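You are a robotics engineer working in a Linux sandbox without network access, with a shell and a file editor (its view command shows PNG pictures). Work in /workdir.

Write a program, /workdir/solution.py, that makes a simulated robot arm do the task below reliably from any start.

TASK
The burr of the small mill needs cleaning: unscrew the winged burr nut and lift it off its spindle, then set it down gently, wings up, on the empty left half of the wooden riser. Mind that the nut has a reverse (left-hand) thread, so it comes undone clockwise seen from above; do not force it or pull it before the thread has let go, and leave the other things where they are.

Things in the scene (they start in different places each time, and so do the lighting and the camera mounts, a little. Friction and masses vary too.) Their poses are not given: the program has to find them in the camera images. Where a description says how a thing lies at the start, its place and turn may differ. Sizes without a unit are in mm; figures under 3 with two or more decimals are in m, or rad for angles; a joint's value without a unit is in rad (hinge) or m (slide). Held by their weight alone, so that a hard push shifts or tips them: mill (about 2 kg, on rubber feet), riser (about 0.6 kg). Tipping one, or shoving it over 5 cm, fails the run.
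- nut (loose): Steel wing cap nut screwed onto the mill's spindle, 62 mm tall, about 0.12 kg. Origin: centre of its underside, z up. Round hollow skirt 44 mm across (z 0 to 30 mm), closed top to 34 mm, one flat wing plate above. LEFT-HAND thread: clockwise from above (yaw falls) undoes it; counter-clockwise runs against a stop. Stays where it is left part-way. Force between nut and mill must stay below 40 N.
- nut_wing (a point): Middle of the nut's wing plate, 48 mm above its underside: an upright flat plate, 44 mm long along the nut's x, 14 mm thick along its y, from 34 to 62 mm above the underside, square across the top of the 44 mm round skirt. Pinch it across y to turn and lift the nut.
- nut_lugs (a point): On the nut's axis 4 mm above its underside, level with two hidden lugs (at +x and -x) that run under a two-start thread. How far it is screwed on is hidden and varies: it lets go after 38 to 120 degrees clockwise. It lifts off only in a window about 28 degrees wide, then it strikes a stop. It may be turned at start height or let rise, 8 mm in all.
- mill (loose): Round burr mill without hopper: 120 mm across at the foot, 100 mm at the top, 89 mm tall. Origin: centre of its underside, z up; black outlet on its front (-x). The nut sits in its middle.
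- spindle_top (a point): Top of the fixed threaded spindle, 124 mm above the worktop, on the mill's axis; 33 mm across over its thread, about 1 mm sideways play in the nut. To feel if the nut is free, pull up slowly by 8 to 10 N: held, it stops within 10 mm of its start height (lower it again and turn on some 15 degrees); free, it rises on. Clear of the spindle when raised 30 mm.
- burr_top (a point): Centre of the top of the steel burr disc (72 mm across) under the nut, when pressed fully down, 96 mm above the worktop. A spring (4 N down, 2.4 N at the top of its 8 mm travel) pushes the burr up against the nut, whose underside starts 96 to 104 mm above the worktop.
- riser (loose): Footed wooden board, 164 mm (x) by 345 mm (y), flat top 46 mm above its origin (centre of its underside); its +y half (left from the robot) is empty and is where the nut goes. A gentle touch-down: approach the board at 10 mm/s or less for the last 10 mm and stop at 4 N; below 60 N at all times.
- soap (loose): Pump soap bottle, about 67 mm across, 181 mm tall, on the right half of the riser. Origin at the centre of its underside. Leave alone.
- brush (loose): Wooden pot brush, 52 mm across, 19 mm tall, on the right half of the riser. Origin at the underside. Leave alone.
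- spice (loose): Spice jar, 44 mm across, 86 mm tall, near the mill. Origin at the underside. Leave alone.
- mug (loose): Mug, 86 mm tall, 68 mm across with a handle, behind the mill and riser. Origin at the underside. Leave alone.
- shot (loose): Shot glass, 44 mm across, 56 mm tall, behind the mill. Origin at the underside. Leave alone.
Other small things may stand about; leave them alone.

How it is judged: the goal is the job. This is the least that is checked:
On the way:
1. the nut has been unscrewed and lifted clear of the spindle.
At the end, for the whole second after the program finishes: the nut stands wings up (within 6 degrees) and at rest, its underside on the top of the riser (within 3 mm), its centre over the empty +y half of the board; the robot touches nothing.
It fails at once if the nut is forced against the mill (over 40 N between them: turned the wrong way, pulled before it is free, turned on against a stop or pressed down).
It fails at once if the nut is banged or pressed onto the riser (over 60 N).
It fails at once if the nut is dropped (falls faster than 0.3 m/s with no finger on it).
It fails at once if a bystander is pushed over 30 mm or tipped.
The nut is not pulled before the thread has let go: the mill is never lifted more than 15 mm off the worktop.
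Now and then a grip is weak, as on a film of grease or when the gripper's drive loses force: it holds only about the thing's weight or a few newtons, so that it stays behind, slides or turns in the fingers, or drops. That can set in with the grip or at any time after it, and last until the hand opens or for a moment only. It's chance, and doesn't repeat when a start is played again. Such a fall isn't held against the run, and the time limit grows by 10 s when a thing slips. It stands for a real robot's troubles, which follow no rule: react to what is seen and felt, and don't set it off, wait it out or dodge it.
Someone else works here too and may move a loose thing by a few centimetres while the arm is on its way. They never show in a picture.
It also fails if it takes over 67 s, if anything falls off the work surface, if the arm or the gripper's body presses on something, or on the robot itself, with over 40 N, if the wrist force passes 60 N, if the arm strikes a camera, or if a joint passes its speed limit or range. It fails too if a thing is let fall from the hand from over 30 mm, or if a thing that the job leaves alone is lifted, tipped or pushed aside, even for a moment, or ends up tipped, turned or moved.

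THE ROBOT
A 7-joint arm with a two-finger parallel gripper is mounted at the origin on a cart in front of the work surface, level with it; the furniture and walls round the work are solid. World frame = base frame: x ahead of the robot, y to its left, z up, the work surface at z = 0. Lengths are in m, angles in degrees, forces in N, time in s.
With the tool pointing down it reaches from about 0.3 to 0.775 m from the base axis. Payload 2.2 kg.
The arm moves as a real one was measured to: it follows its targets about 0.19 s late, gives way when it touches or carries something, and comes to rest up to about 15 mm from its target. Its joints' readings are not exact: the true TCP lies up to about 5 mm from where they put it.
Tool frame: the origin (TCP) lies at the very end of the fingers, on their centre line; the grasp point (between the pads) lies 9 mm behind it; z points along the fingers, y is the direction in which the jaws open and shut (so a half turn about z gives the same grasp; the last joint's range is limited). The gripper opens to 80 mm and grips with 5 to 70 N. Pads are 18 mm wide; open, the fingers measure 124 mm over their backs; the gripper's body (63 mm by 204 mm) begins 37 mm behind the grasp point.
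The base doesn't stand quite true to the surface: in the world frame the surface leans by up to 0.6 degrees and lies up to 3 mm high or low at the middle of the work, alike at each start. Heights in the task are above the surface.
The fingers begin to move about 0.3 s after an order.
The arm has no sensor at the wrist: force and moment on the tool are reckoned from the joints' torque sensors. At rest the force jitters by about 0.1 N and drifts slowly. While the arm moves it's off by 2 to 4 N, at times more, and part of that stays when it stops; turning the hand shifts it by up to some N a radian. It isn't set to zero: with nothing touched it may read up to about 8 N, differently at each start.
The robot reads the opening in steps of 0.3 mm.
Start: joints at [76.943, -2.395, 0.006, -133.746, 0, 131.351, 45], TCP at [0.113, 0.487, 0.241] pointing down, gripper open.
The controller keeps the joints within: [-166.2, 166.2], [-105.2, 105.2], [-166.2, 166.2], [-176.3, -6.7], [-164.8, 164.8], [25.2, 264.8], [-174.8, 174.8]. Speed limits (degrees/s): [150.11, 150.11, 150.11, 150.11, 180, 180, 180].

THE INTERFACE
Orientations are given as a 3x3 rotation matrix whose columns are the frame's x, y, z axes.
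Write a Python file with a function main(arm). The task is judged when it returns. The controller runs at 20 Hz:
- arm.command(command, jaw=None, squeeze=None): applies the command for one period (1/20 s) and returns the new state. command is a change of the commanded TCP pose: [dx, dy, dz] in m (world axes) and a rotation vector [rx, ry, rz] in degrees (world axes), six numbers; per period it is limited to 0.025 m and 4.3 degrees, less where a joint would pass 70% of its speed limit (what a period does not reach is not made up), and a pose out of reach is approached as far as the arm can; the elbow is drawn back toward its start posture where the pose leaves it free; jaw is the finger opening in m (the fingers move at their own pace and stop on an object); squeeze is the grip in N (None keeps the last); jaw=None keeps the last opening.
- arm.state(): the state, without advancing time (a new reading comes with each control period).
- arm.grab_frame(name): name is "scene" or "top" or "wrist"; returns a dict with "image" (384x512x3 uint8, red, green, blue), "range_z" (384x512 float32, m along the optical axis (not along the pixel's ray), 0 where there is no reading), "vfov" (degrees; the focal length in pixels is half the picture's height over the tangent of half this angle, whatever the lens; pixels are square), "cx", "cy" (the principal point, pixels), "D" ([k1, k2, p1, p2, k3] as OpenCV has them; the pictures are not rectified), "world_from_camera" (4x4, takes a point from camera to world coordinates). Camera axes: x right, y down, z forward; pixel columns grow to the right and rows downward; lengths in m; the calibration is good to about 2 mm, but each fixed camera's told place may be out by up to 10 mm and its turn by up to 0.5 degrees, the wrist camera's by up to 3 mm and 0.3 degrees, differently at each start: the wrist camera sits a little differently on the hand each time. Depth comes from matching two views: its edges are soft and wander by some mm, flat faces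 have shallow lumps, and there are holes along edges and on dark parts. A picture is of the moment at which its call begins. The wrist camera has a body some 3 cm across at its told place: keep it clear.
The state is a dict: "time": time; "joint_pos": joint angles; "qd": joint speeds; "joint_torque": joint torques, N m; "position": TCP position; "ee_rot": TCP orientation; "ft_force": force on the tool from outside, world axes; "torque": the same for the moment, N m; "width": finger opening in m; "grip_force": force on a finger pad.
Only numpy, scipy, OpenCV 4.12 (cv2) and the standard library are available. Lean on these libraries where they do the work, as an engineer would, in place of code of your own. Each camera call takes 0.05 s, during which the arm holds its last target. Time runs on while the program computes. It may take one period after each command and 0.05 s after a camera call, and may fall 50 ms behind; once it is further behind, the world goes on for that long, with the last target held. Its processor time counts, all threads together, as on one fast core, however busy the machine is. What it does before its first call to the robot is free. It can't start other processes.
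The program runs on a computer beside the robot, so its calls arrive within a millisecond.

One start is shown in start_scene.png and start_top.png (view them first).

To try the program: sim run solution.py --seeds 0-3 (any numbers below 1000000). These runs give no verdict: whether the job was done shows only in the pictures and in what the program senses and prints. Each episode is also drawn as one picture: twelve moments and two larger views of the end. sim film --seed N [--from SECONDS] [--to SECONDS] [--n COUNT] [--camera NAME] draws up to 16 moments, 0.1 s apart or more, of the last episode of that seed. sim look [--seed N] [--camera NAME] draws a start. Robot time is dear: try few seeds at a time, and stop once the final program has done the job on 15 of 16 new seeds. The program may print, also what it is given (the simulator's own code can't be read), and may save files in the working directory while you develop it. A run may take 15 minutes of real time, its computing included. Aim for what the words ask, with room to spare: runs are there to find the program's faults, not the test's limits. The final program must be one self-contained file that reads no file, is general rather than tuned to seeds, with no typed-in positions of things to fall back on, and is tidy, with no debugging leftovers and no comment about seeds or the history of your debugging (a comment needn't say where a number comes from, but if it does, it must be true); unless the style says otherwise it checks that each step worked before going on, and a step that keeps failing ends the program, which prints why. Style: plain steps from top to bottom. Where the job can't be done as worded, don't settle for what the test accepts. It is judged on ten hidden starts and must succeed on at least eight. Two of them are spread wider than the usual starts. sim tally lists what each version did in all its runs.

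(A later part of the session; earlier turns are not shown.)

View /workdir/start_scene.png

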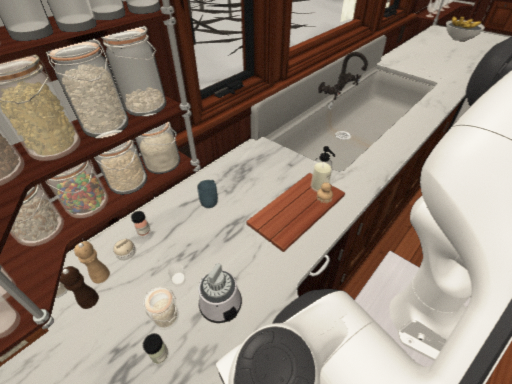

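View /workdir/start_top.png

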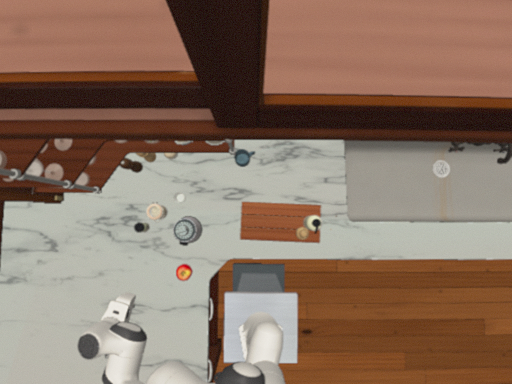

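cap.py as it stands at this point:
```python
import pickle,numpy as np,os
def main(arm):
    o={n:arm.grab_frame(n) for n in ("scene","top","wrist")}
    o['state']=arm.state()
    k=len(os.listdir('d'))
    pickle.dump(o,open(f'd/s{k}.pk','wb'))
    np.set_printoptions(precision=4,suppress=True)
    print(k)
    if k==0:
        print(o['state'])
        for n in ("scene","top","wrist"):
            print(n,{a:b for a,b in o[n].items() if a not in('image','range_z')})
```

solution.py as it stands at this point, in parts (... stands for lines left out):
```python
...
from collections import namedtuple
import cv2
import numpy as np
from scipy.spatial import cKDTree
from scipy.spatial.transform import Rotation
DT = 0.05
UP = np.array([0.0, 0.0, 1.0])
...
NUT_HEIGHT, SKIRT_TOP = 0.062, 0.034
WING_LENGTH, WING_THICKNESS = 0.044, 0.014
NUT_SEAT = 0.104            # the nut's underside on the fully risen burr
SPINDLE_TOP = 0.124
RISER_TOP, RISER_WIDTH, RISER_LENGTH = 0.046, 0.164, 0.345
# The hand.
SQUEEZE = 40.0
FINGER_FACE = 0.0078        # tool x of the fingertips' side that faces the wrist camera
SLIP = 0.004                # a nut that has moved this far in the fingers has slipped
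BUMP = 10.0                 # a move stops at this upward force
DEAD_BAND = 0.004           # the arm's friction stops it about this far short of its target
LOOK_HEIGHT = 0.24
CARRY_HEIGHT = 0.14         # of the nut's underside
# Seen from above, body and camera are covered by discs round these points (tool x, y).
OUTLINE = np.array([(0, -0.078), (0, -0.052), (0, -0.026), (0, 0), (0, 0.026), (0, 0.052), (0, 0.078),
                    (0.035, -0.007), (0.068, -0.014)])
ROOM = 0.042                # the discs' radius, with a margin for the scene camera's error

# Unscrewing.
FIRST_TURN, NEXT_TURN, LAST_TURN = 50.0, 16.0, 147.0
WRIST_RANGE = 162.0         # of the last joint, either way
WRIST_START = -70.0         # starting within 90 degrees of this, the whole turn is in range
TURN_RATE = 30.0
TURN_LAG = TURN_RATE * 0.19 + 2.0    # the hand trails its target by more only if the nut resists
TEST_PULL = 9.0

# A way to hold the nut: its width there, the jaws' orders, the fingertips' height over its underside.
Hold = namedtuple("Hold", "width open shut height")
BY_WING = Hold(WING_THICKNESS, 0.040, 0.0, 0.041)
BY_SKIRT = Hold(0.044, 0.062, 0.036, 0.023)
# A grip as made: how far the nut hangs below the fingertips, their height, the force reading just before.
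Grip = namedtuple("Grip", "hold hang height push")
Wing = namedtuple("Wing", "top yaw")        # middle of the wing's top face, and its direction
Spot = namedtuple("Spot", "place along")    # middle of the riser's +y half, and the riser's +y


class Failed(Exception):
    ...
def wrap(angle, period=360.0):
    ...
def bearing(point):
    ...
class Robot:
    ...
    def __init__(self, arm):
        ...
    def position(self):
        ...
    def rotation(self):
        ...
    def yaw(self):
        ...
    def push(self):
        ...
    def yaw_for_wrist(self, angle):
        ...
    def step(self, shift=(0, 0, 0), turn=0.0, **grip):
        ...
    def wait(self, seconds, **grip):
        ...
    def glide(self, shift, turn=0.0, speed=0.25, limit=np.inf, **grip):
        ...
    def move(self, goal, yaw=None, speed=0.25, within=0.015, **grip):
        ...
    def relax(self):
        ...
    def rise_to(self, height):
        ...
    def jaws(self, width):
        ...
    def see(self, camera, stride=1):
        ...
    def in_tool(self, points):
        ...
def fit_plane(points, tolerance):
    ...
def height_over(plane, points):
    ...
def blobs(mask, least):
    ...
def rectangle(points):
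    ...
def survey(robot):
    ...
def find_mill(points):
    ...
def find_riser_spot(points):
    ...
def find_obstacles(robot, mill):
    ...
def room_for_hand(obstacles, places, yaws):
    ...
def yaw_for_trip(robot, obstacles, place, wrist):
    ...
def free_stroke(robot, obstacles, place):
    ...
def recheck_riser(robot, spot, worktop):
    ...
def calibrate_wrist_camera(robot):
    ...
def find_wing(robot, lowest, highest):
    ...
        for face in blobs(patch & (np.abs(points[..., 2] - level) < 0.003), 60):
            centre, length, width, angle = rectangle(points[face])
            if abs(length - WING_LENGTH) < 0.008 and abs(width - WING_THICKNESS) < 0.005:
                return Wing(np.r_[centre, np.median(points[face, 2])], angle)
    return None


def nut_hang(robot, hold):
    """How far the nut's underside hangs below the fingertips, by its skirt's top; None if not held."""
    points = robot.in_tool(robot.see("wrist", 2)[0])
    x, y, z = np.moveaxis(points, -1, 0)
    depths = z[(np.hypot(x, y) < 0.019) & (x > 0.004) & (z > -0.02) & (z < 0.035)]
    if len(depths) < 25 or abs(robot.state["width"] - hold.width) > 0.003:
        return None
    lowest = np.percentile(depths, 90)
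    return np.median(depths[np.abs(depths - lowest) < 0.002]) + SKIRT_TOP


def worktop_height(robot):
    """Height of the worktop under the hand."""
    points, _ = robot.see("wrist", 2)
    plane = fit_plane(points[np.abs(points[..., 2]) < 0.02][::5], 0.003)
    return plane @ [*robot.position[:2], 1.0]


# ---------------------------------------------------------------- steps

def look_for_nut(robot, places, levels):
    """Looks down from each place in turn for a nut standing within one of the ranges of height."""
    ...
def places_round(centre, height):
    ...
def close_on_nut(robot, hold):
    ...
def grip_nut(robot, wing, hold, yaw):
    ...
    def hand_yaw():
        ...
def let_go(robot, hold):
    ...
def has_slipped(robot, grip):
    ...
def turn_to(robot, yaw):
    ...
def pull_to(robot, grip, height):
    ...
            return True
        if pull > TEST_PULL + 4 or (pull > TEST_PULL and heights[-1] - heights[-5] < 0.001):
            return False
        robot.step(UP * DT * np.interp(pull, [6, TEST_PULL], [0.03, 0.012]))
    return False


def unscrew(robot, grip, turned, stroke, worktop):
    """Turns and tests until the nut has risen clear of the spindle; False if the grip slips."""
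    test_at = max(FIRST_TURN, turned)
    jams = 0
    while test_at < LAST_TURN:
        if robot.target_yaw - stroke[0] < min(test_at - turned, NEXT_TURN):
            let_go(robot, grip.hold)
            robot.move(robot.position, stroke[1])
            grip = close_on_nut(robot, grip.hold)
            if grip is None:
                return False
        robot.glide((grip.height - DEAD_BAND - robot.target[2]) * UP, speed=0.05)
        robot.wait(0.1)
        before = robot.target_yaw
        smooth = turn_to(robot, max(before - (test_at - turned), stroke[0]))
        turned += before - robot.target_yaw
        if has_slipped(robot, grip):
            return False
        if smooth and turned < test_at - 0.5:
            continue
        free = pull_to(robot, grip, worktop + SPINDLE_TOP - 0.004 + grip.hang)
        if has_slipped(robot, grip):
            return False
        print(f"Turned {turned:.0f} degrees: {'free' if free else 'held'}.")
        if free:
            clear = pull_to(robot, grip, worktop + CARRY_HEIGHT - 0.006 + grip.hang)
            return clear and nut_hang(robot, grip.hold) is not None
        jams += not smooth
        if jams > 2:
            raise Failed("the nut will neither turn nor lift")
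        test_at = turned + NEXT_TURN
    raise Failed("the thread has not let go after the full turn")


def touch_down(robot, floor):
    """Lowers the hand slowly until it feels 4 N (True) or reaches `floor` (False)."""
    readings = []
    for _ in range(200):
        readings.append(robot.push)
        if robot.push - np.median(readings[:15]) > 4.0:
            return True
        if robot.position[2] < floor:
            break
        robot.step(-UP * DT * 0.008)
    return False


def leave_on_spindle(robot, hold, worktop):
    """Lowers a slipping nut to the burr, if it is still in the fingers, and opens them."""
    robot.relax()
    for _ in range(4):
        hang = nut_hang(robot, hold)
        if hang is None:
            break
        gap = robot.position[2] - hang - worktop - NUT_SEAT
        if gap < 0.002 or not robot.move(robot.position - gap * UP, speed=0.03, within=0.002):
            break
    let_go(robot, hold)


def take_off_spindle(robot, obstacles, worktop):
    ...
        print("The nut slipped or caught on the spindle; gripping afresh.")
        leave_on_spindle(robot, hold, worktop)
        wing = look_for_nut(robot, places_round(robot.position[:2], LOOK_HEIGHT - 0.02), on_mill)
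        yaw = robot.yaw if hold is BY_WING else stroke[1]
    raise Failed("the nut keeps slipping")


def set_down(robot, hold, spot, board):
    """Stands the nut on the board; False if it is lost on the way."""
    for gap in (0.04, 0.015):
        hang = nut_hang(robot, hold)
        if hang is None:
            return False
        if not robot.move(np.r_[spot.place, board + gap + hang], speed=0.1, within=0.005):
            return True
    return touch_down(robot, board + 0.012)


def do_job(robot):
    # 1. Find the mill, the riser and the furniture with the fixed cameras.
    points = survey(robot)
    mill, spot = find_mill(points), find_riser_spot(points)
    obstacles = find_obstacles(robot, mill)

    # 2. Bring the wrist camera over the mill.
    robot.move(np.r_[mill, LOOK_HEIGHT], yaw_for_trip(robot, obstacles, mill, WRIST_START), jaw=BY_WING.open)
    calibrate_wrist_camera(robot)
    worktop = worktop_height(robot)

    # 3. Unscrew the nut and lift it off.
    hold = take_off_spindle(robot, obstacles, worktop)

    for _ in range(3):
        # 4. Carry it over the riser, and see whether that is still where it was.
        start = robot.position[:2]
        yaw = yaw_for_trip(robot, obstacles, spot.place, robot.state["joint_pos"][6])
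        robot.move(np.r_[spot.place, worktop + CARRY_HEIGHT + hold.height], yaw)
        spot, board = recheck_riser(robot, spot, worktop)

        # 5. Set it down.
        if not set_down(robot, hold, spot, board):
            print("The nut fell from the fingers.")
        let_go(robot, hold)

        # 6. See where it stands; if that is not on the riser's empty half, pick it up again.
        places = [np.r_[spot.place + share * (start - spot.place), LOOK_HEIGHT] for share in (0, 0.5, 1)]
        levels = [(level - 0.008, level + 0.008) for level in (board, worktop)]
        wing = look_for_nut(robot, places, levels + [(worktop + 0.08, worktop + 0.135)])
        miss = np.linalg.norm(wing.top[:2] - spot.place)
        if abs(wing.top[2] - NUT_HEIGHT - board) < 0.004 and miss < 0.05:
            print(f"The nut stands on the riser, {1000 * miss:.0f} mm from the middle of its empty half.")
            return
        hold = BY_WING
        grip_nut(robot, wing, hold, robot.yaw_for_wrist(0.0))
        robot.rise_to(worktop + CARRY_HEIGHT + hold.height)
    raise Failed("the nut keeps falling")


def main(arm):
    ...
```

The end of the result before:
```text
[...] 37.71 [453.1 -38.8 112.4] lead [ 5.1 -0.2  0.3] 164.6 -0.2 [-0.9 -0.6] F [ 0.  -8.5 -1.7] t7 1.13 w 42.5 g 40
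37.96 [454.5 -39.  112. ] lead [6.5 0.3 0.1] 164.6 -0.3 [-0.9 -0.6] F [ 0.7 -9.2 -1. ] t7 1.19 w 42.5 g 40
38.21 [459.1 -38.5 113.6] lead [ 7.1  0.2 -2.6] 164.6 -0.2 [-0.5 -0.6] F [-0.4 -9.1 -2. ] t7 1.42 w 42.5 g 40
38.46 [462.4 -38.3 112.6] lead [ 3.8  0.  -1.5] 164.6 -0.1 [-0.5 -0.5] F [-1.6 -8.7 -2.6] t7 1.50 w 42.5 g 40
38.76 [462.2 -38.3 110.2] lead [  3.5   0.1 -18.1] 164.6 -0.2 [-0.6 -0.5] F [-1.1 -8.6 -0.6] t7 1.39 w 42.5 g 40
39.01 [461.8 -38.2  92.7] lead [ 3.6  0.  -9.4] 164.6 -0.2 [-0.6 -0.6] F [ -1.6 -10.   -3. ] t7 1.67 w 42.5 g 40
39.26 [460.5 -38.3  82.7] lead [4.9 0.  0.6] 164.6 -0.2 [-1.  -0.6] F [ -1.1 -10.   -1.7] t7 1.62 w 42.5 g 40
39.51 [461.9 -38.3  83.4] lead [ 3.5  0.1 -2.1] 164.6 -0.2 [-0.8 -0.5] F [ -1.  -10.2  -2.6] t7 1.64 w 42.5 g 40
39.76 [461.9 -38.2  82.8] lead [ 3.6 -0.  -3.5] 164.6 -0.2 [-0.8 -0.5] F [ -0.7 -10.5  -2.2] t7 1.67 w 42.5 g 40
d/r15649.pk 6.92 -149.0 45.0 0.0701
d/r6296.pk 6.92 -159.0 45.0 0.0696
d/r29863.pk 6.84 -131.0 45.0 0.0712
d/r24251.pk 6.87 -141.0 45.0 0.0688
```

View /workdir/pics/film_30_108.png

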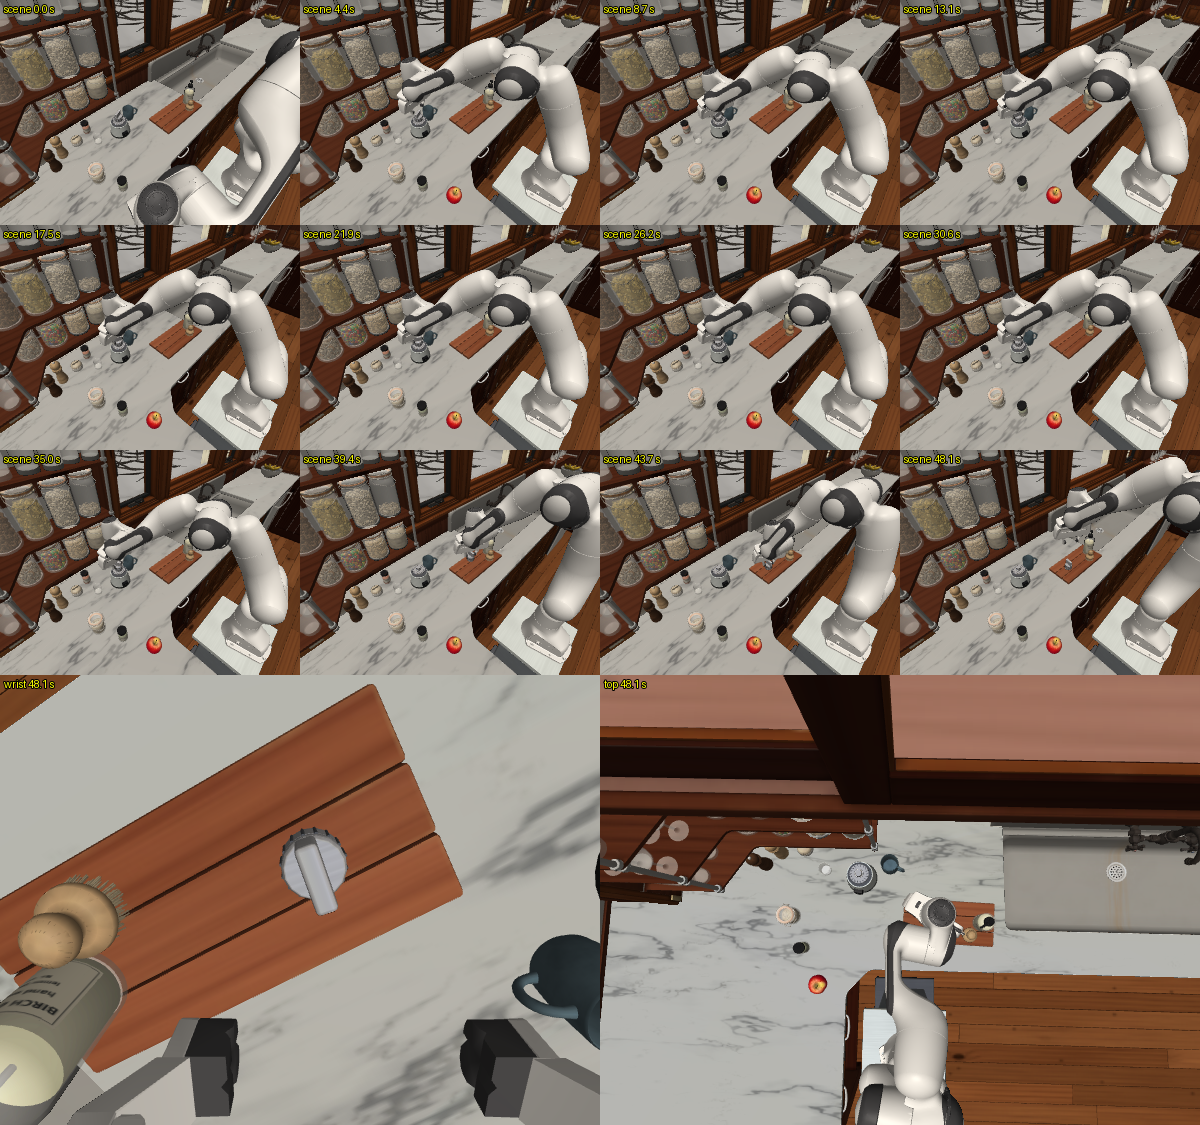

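```bash
cd /workdir; python3 - <<'E'
s=open('solution.py').read()
def rep(a,b):
    global s
    assert a in s,a
    s=s.replace(a,b)
def between(a,b,new):
    global s
    i=s.index(a);j=s.index(b,i) if b else len(s)
    s=s[:i]+new+s[j:]
rep("ROOM = 0.042","ROOM = 0.045")
rep("Hold(0.044, 0.062","Hold(0.043, 0.062")
rep('''            let_go(robot, grip.hold)
            robot.move(robot.position, stroke[1])
            grip = close_on_nut(robot, grip.hold)
''','''            grip = start_new_stroke(robot, grip, stroke[1])
''')
rep('''def unscrew(''','''def start_new_stroke(robot, grip, yaw):
    """Lets go of the skirt, turns the hand back and grips again; None if that fails."""
    robot.relax()
    goal = robot.position + (grip.hold.height - grip.hang - DEAD_BAND) * UP
    robot.jaws(grip.hold.open)
    robot.move(goal, yaw)
    return close_on_nut(robot, grip.hold)


def lift_clear(robot, grip, worktop):
    """Raises the freed nut until its underside is seen above the spindle; False if that fails."""
    hang = grip.hang
    for _ in range(2):
        if not pull_to(robot, grip, worktop + CARRY_HEIGHT + hang):
            return False
        hang = nut_hang(robot, grip.hold)
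        if hang is None:
            return False
        if robot.position[2] - hang > worktop + SPINDLE_TOP + 0.006:
            return True
    return False


def unscrew(''')
rep('''            clear = pull_to(robot, grip, worktop + CARRY_HEIGHT - 0.006 + grip.hang)
            return clear and nut_hang(robot, grip.hold) is not None
''','''            return lift_clear(robot, grip, worktop)
''')
rep("CARRY_HEIGHT = 0.14 ","CARRY_HEIGHT = 0.135")
rep("test_at - 0.5","test_at - 6.0")
between("def touch_down","def leave_on_spindle","")
between("def set_down","def do_job",'''def set_down(robot, hold, spot, board):
    """Lowers the nut, slowly at the last, until it is felt to stand on the board; False if it is lost."""
    hang = nut_hang(robot, hold)
    for gap in (0.04, 0.015):
        if hang is not None:
            robot.move(np.r_[spot.place, board + gap + hang], speed=0.1, within=0.005)
            hang = nut_hang(robot, hold)
    if hang is None:
        return False
    readings = []
    while robot.position[2] > board + 0.012:
        readings.append(robot.push)
        felt = robot.push - np.median(readings[:15])
        if felt > BUMP or (felt > 4.0 and robot.position[2] - hang < board + 0.003):
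            return True
        if len(readings) > 200:
            raise Failed("the nut does not touch down")
        robot.step(-UP * DT * 0.008)
    return False


''')
rep("robot.move(np.r_[spot.place, worktop + CARRY_HEIGHT + hold.height], yaw)","robot.move(np.r_[spot.place, robot.position[2] + 0.005], yaw)")
open('solution.py','w').write(s)
E
sed -i "s/k=len(os.listdir('d'))/k='c%d'%(o['top']['world_from_camera'][0][3]*1e8%100000)/" cap.py; sim run cap.py --seeds 102,103,110,117,119,120,121,131,149,150,155,124 | grep -E "^    c" | tr -d '\n'
cat > off2.py <<'E'
import pickle,numpy as np,solution as S,glob,cv2
np.set_printoptions(precision=4,suppress=True,linewidth=200)
class A:
    def __init__(s,o):s.o=o
    def state(s):return s.o['state']
    def grab_frame(s,n):return s.o[n]
I=[]
for n in sorted(glob.glob('d/sc*.pk')):
    o=pickle.load(open(n,'rb'));r=S.Robot(A(o));P=S.survey(r);im=o['top']['image'][...,::-1].copy()
    mask=np.abs(P[...,2]-.046)<.014
    for b in S.blobs(mask,1000): print('  ',S.rectangle(P[b]));im[b]=im[b]//2+(0,100,0)
    m=S.find_mill(P);sp=S.find_riser_spot(P);ob=S.find_obstacles(r,m);d=ob.data
    print(n,m,sp,len(d[(d[:,0]<.7)&(d[:,1]>-.1)&(d[:,1]<.5)]))
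    for p in(m,sp.place):
        k=np.unravel_index(np.nanargmin(np.linalg.norm(P[...,:2]-p,axis=2)),mask.shape);cv2.circle(im,(int(k[1]),int(k[0])),2,(0,0,255),-1)
    I.append(cv2.resize(im[120:260,130:370],None,fx=2,fy=2,interpolation=0))
cv2.imwrite('o.png',np.vstack([np.hstack(I[r*4:r*4+4]) for r in range(3)]))
# predicted against felt touch-down height, and the largest pull in a free lift
for n in glob.glob('d/r*.pk'):
    log,fr=pickle.load(open(n,'rb'))
    if len(fr)<12 or n[3:8] in('21792','86962'):continue
    w=[f for f in fr if f[0]=='wrist'];r=S.Robot(A(dict(state=w[0][2],wrist=w[0][1])));S.calibrate_wrist_camera(r)
    r.arm.o=dict(state=w[-4][2],wrist=w[-4][1]);p,_=r.see('wrist',8);p=p[np.abs(p[...,2]-.046)<.015];b=S.fit_plane(p,.003)@[*r.position[:2],1]
    r.arm.o=dict(state=w[-2][2],wrist=w[-2][1]);h=S.nut_hang(r,S.BY_WING) or S.nut_hang(r,S.BY_SKIRT)
    z=min(s['position'][2] for _,s in log if s['time']>w[-2][2]['time'] and s['grip_force']>20)
    print(n,round((z-h-b)*1000,1),round(h*1000,1))
E
python3 off2.py
```

View /workdir/o.png

```text
    c3666    c82075    c44100    c36810    c6283    c96267    c65517    c55534    c422    c94522    c36095    c43982   (array([ 0.6863, -0.0747]), 0.3483290100097656, 0.16585707092285157, 91.46409213542938)
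d/sc36095.pk [0.3933 0.2577] Spot(place=array([0.684 , 0.0132]), along=array([-0.0256,  0.9997])) 0
   (array([ 0.6513, -0.0964]), 0.3425089111328125, 0.1662728729248047, 96.55007553100586)
d/sc3666.pk [0.3989 0.2388] Spot(place=array([ 0.6416, -0.012 ]), along=array([-0.1141,  0.9935])) 0
   (array([ 0.6112, -0.078 ]), 0.338783935546875, 0.16482424926757813, 79.14311981201172)
d/sc36810.pk [0.447 0.267] Spot(place=array([0.6269, 0.0036]), along=array([0.1884, 0.9821])) 0
   (array([ 0.4705, -0.2217]), 0.33452505493164064, 0.16507575988769532, 100.76331901550293)
d/sc422.pk [0.5282 0.0502] Spot(place=array([ 0.4554, -0.1421]), along=array([-0.1868,  0.9824])) 0
   (array([ 0.4583, -0.205 ]), 0.3397332763671875, 0.16496055603027343, 90.57996356487274)
d/sc43982.pk [0.6679 0.2106] Spot(place=array([ 0.4574, -0.1214]), along=array([-0.0101,  0.9999])) 0
   (array([ 0.47  , -0.0944]), 0.34470257568359375, 0.16719651794433593, 80.14083099365234)
d/sc44100.pk [0.6324 0.1403] Spot(place=array([ 0.4848, -0.0095]), along=array([0.1712, 0.9852])) 0
   (array([ 0.6103, -0.0761]), 0.3436029968261719, 0.16800300598144532, 95.67003631591797)
d/sc55534.pk [0.5548 0.1835] Spot(place=array([0.6018, 0.0091]), along=array([-0.0988,  0.9951])) 0
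   (array([ 0.6744, -0.1926]), 0.3404605712890625, 0.1666529998779297, 82.95541381835938)
d/sc6283.pk [0.5916 0.2661] Spot(place=array([ 0.6847, -0.1093]), along=array([0.1226, 0.9925])) 0
   (array([ 0.4966, -0.0831]), 0.3131744384765625, 0.16486341857910156, 101.07014083862305)
d/sc65517.pk [0.4672 0.1638] Spot(place=array([ 0.4831, -0.0141]), along=array([-0.192 ,  0.9814])) 0
   (array([ 0.5824, -0.153 ]), 0.34421270751953126, 0.16316276550292969, 88.30724334716797)
d/sc82075.pk [0.5388 0.1205] Spot(place=array([ 0.5849, -0.0671]), along=array([0.0295, 0.9996])) 0
   (array([ 0.5443, -0.1422]), 0.34356939697265626, 0.16316069030761718, 98.97927188873291)
d/sc94522.pk [0.3923 0.3362] Spot(place=array([ 0.5309, -0.0577]), along=array([-0.1561,  0.9877])) 0
   (array([ 0.5889, -0.2116]), 0.32395916748046877, 0.16379933166503907, 87.8957748413086)
d/sc96267.pk [0.4941 0.0428] Spot(place=array([ 0.5916, -0.1359]), along=array([0.0367, 0.9993])) 0
d/r82075.pk 0.6 42.5
d/r94241.pk -4.9 47.5
d/r54180.pk 0.2 41.9
d/r46346.pk -0.5 42.4
d/r82435.pk 0.5 44.1
d/r15649.pk 0.2 24.2
d/r58374.pk -0.2 39.4
d/r94783.pk 0.2 41.5
d/r6296.pk 0.7 23.5
d/r70050.pk -0.0 41.6
d/r63845.pk -0.4 41.0
d/r29863.pk -0.2 27.9
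d/r67694.pk 0.4 42.2
d/r64251.pk 0.1 41.5
d/r24251.pk -0.8 23.4
```

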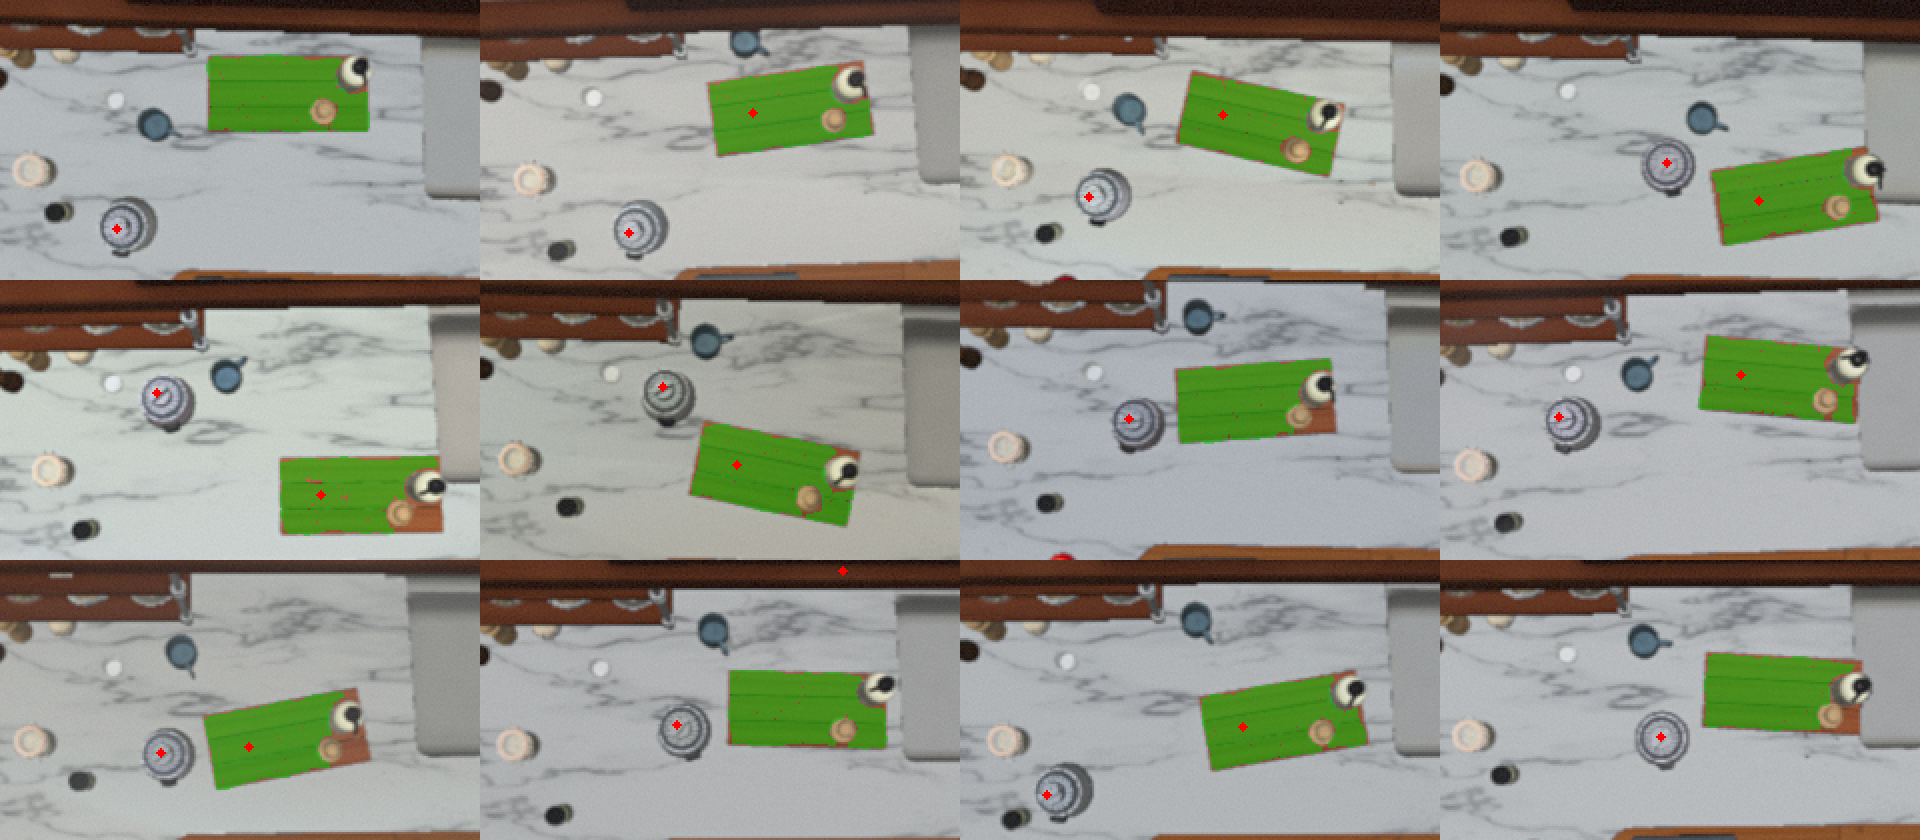

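```bash
cd /workdir; cat > off3.py <<'E'
import pickle,numpy as np,solution as S,glob,cv2
class A:
    def __init__(s,o):s.o=o
    def state(s):return s.o['state']
    def grab_frame(s,n):return s.o[n]
I=[]
for n in sorted(glob.glob('d/r*.pk')):
    log,fr=pickle.load(open(n,'rb'));w=[f for f in fr if f[0]=='wrist']
    r=S.Robot(A(dict(state=w[0][2],wrist=w[0][1])));S.calibrate_wrist_camera(r);o=[]
    for _,f,s in w:
        r.arm.o=dict(state=s,wrist=f);h=S.nut_hang(r,S.BY_WING) or S.nut_hang(r,S.BY_SKIRT)
        if h:o.append(round(float(h)*1000,1))
    print(n,(r.camera_error*1000).round(1),o)
    if n[3:8] in('94241','29863','82435'):
        r.arm.o=dict(state=w[-2][2],wrist=w[-2][1]);Q=r.in_tool(r.see('wrist',2)[0]).reshape(-1,3)*1000;Q=Q[(Q[:,2]<45)&(np.abs(Q[:,:2]).max(1)<30)&(Q[:,2]>-45)]
        im=np.zeros((460,620,3),np.uint8);im[(Q[:,2]*5+230).astype(int),(Q[:,0]*5+155).astype(int)]=255
        im[(Q[:,1]*5+230).astype(int),(Q[:,0]*5+465).astype(int)]=cv2.applyColorMap(((Q[:,2]+45)*2.8).astype(np.uint8)[:,None],cv2.COLORMAP_TURBO)[:,0];cv2.circle(im,(465,230),95,(255,255,255));I.append(im)
cv2.imwrite('o.png',np.hstack(I))
E
python3 off3.py
```

View /workdir/o.png

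```text
d/r15649.pk [ 1.5 -0.2  0. ] [23.4, 23.3, 23.3, 24.2, 24.2, 24.3, 24.2, 24.3, 24.2, 24.2, 24.3, 24.2, 24.2, 24.2]
d/r21792.pk [-0.2 -2.4  0. ] [55.1, 40.2, 41.5, 41.4, 41.4, 41.4, 41.5, 41.5, 41.4, 67.4]
d/r24251.pk [ 0.1 -0.5  0. ] [24.7, 24.6, 25.4, 25.4, 25.5, 25.4, 25.5, 25.4, 25.5, 29.1, 29.1, 23.4, 23.4, 23.6, 23.5, 23.5, 64.7, 23.4, 23.4, 23.4]
d/r29863.pk [-1.1 -0.8  0. ] [24.4, 24.3, 24.6, 23.8, 24.6, 24.4, 24.5, 25.9, 25.8, 25.9, 26.2, 26.2, 26.4, 26.7, 26.7, 27.2, 28.1, 28.0, 27.9, 28.0, 27.9, 27.9, 27.9]
d/r46346.pk [3.1 0.2 0. ] [54.6, 42.3, 42.4, 42.2, 42.5, 42.3, 42.5, 42.3, 42.5, 42.2, 42.5, 43.2, 42.7, 42.6, 42.4, 42.4]
d/r54131.pk [-0.2 -2.5  0. ] [56.4, 42.3, 42.4]
d/r54180.pk [0.7 0.7 0. ] [54.9, 41.9, 41.8, 41.8, 41.8, 41.8, 41.9, 41.8, 41.8, 41.8, 41.8, 41.9, 41.9, 41.9, 41.9, 42.0, 42.0, 41.9]
d/r58374.pk [0.9 0.5 0. ] [54.7, 39.3, 39.3, 39.4, 39.4, 39.3, 39.3, 39.4]
d/r6296.pk [-0.5  0.3  0. ] [22.0, 21.6, 23.5, 23.6, 23.6, 23.5, 23.6, 23.5, 23.5]
d/r63845.pk [ 0.6 -1.8  0. ] [63.0, 41.1, 41.0, 41.1, 41.0, 41.1, 41.0, 41.1, 41.0, 41.0]
d/r64251.pk [-1.2  0.1  0. ] [55.1, 40.4, 40.4, 40.3, 40.4, 56.7, 56.9, 58.4, 41.4, 41.4, 41.4, 41.4, 41.4, 41.5, 41.5, 41.4, 41.6, 41.5, 41.6, 41.4, 41.5]
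d/r67694.pk [ 1.2 -0.4  0. ] [54.3, 42.3, 42.2, 42.3, 42.3, 42.3, 42.2, 42.3, 42.2, 42.3, 42.2, 42.3, 42.3, 42.2, 42.2, 42.2]
d/r70050.pk [-0.8 -2.2  0. ] [55.0, 41.7, 41.6, 41.6, 41.7, 41.7, 41.6, 41.6, 41.7, 41.6, 41.6, 41.6]
d/r82075.pk [0.8 0.7 0. ] [56.2, 42.5, 42.6, 42.6, 42.6, 42.6, 42.5, 42.6, 42.5, 42.5]
d/r82435.pk [ 1.8 -0.7  0. ] [55.8, 41.9, 39.0, 44.2, 44.1, 44.1, 44.1, 44.1, 44.2, 44.1, 44.2, 44.2, 44.2, 44.1]
d/r86962.pk [-1.2 -0.3  0. ] [56.3, 41.1, 41.1, 41.2, 41.2, 41.2, 41.2, 68.2]
d/r94241.pk [ 1.3 -0.6  0. ] [55.7, 45.8, 45.1, 45.2, 46.6, 45.8, 46.5, 46.9, 46.5, 46.5, 46.6, 47.5]
d/r94783.pk [ 0.9 -1.4  0. ] [54.4, 41.5, 41.5, 41.5, 41.4, 41.5, 41.5, 41.5, 41.4, 41.5, 41.5, 41.5, 41.5, 41.5]
```

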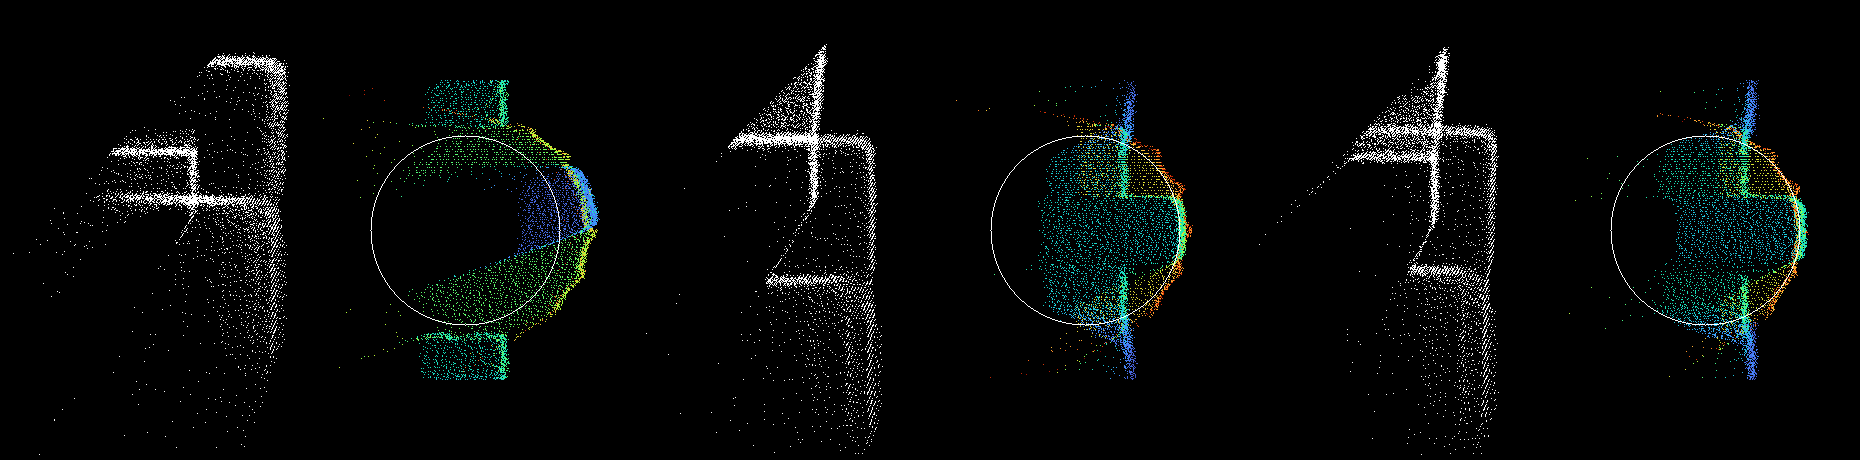

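```bash
cd /workdir; python3 - <<'E'
s=open('solution.py').read()
i=s.index("def nut_hang");j=s.index("def worktop_height")
s=s[:i]+'''def nut_hang(robot, hold):
    """How far the nut's underside hangs below the fingertips; None if it is not held.

    The tops of wing and skirt are two flat levels a known way apart, which are sought in the depths.
    """
    points = robot.in_tool(robot.see("wrist", 2)[0])
    x, y, z = np.moveaxis(points, -1, 0)
    depths = z[(np.hypot(x, y) < 0.021) & (x > 0.009) & (z < 0.045)]
    readings = np.r_[depths + SKIRT_TOP, depths + NUT_HEIGHT]
    agree = np.abs(readings - np.arange(0.014, 0.075, 0.0005)[:, None]) < 0.001
    best = agree[agree.sum(axis=1).argmax()]
    if best.sum() < 40 or abs(robot.state["width"] - hold.width) > 0.003:
        return None
    return np.median(readings[best])


'''+s[j:]
open('solution.py','w').write(s)
E
python3 off3.py; python3 off2.py | grep d/r
```

```text
d/r15649.pk [ 1.5 -0.2  0. ] [23.6, 23.6, 23.6, 24.4, 24.4, 24.5, 24.4, 24.5, 24.4, 24.4, 24.5, 24.4, 24.4, 24.4]
d/r21792.pk [-0.2 -2.4  0. ] [53.1, 40.5, 41.8, 41.6, 41.6, 41.8, 41.6, 41.8, 41.8, 67.5]
d/r24251.pk [ 0.1 -0.5  0. ] [24.9, 24.9, 25.5, 25.6, 25.6, 25.5, 25.7, 25.6, 25.6, 29.3, 29.3, 23.9, 23.9, 23.9, 23.9, 23.9, 23.9, 23.8, 23.8, 23.8]
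d/r29863.pk [-1.1 -0.8  0. ] [52.5, 52.5, 24.6, 23.9, 24.6, 24.5, 24.5, 26.3, 26.1, 26.4, 26.4, 26.4, 26.6, 26.9, 26.9, 27.5, 28.3, 28.2, 28.0, 28.3, 28.1, 28.1, 28.1]
d/r46346.pk [3.1 0.2 0. ] [53.4, 42.4, 42.4, 42.4, 42.4, 42.4, 42.4, 42.4, 42.4, 42.5, 42.4, 42.5, 42.5, 42.4, 42.4, 42.4]
d/r54131.pk [-0.2 -2.5  0. ] [54.1, 42.5, 42.6]
d/r54180.pk [0.7 0.7 0. ] [54.2, 41.9, 41.9, 41.9, 41.9, 41.9, 41.9, 41.9, 41.8, 41.9, 41.9, 41.9, 41.9, 41.9, 41.9, 41.9, 42.0, 42.0]
d/r58374.pk [0.9 0.5 0. ] [53.0, 39.5, 39.5, 39.5, 39.5, 39.5, 39.5, 39.6]
d/r6296.pk [-0.5  0.3  0. ] [50.3, 49.9, 51.8, 51.8, 51.8, 51.8, 51.8, 51.8, 51.7]
d/r63845.pk [ 0.6 -1.8  0. ] [54.0, 41.5, 41.4, 41.5, 41.5, 41.5, 41.5, 41.5, 41.5, 41.4]
d/r64251.pk [-1.2  0.1  0. ] [54.3, 40.5, 40.5, 40.4, 40.4, 52.4, 52.4, 56.5, 41.5, 41.5, 41.6, 41.6, 41.5, 41.6, 41.5, 41.5, 41.5, 41.5, 41.6, 41.5, 41.5]
d/r67694.pk [ 1.2 -0.4  0. ] [53.3, 42.5, 42.5, 42.5, 42.5, 42.5, 42.5, 42.6, 42.6, 42.5, 42.5, 42.5, 42.6, 42.5, 42.5, 42.5]
d/r70050.pk [-0.8 -2.2  0. ] [53.9, 42.0, 41.9, 41.9, 41.9, 42.0, 42.0, 42.0, 42.0, 41.9, 41.9, 41.9]
d/r82075.pk [0.8 0.7 0. ] [53.9, 42.9, 43.0, 42.9, 42.9, 42.9, 42.9, 43.0, 42.9, 42.9]
d/r82435.pk [ 1.8 -0.7  0. ] [53.4, 42.0, 39.0, 44.1, 44.1, 44.1, 44.0, 44.3, 44.1, 44.1, 44.3, 44.1, 44.1, 44.3]
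d/r86962.pk [-1.2 -0.3  0. ] [55.4, 41.3, 41.1, 41.4, 41.1, 41.4, 41.4, 68.4]
d/r94241.pk [ 1.3 -0.6  0. ] [53.4, 42.4, 42.5, 42.5, 42.5, 42.5, 42.4, 42.5, 42.5, 42.4, 42.5, 42.4]
d/r94783.pk [ 0.9 -1.4  0. ] [52.0, 41.5, 41.5, 41.6, 41.5, 41.6, 41.5, 41.5, 41.5, 41.5, 41.6, 41.5, 41.5, 41.5]
d/r82075.pk 0.2 42.9
d/r94241.pk 0.2 42.4
d/r54180.pk 0.2 42.0
d/r46346.pk -0.5 42.4
d/r82435.pk 0.4 44.3
d/r15649.pk -0.0 24.4
d/r58374.pk -0.4 39.6
d/r94783.pk 0.1 41.5
d/r6296.pk -27.5 51.7
d/r70050.pk -0.4 41.9
d/r63845.pk -0.9 41.4
d/r29863.pk -0.5 28.1
d/r67694.pk 0.1 42.5
d/r64251.pk 0.0 41.5
d/r24251.pk -1.2 23.8
```

```bash
cd /workdir; python3 - <<'E'
s=open('solution.py').read()
def rep(a,b):
    global s
    assert a in s,a
    s=s.replace(a,b)
rep("np.arange(0.014, 0.075, 0.0005)","np.arange(0.014, hold.top + 0.005, 0.0005)")
rep('''# A way to hold the nut: its width there, the jaws' orders, the fingertips' height over its underside.
Hold = namedtuple("Hold", "width open shut height")''','''# A way to hold the nut: its width there, the jaws' orders, and the heights over the nut's underside
# of the fingertips and of the top of the part held.
Hold = namedtuple("Hold", "width open shut height top")''')
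rep("0.0, 0.041)","0.0, 0.041, NUT_HEIGHT)");rep("0.036, 0.023)","0.036, 0.023, SKIRT_TOP)")
open('solution.py','w').write(s)
E
python3 off3.py | grep -E "6296|29863|24251|15649"
# development-only variant: first set-down is put 60 mm off, to exercise the pick-up-again path
sed 's/        if not set_down(robot, hold, spot, board):/        if not set_down(robot, hold, Spot(spot.place-spot.along*(0.06 if _==0 else 0),spot.along), board):/; s/    mill, spot = find_mill(points), find_riser_spot(points)/&\n    spot=Spot(spot.place+[0.03,0.035],spot.along);mill=mill+[-0.035,0.035]/' solution.py > t.py; cat rec.txt >> t.py; sim run t.py --seeds 155;  cat solution.py rec.txt > dev.py; sim run dev.py --seeds 101,124,121
```

```text
d/r15649.pk [ 1.5 -0.2  0. ] [23.6, 23.6, 23.6, 24.4, 24.4, 24.5, 24.4, 24.5, 24.4, 24.4, 24.5, 24.4, 24.4, 24.4]
d/r24251.pk [ 0.1 -0.5  0. ] [24.9, 24.9, 25.5, 25.6, 25.6, 25.5, 25.7, 25.6, 25.6, 29.3, 29.3, 23.9, 23.9, 23.9, 23.9, 23.9, 23.9, 23.8, 23.8, 23.8]
d/r29863.pk [-1.1 -0.8  0. ] [24.5, 24.5, 24.6, 23.9, 24.6, 24.5, 24.5, 26.3, 26.1, 26.4, 26.4, 26.4, 26.6, 26.9, 26.9, 27.5, 28.3, 28.2, 28.0, 28.3, 28.1, 28.1, 28.1]
d/r6296.pk [-0.5  0.3  0. ] [22.3, 21.9, 23.8, 23.8, 23.8, 23.8, 23.8, 23.8, 23.7]
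seed 155: ran (53.75 s)
  peaks (forces smoothed over 0.04 s; joint_speed as a share of its limit): {'wrist_N': 10.45, 'joint_speed': 0.57}
  printed:
    Turned 50 degrees: held.
    Turned 66 degrees: held.
    Turned 82 degrees: held.
    Turned 98 degrees: held.
    Turned 114 degrees: free.
    The nut stands on the riser, 3 mm from the middle of its empty half.
    d/r36095.pk
seed 155 drawn, picture: /workdir/pics/film_43_155.png
1 run
seed 101: ran (42.5 s)
  peaks (forces smoothed over 0.04 s; joint_speed as a share of its limit): {'wrist_N': 11.76, 'joint_speed': 0.5}
  printed:
    No room to swing the hand: holding the skirt, in strokes of 40 degrees.
    Turned 50 degrees: held.
    Turned 66 degrees: held.
    Turned 82 degrees: held.
    Turned 98 degrees: held.
    Turned 114 degrees: free.
    The nut stands on the riser, 2 mm from the middle of its empty half.
    d/r24251.pk
seed 124: ran (29.3 s)
  peaks (forces smoothed over 0.04 s; joint_speed as a share of its limit): {'wrist_N': 10.18, 'joint_speed': 0.54}
  printed:
    No room to swing the hand: holding the skirt, in strokes of 42 degrees.
    Turned 50 degrees: held.
    Turned 66 degrees: free.
    The nut stands on the riser, 3 mm from the middle of its empty half.
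    d/r43982.pk
seed 121: ran (27.4 s)
  peaks (forces smoothed over 0.04 s; joint_speed as a share of its limit): {'wrist_N': 9.79, 'joint_speed': 0.45}
  printed:
    Turned 50 degrees: held.
    Turned 66 degrees: held.
    Turned 82 degrees: free.
    The nut stands on the riser, 4 mm from the middle of its empty half.
    d/r65517.pk
seed 101 drawn, picture: /workdir/pics/film_46_101.png
seed 121 drawn, picture: /workdir/pics/film_46_121.png
seed 124 drawn, picture: /workdir/pics/film_46_124.png
3 run
```

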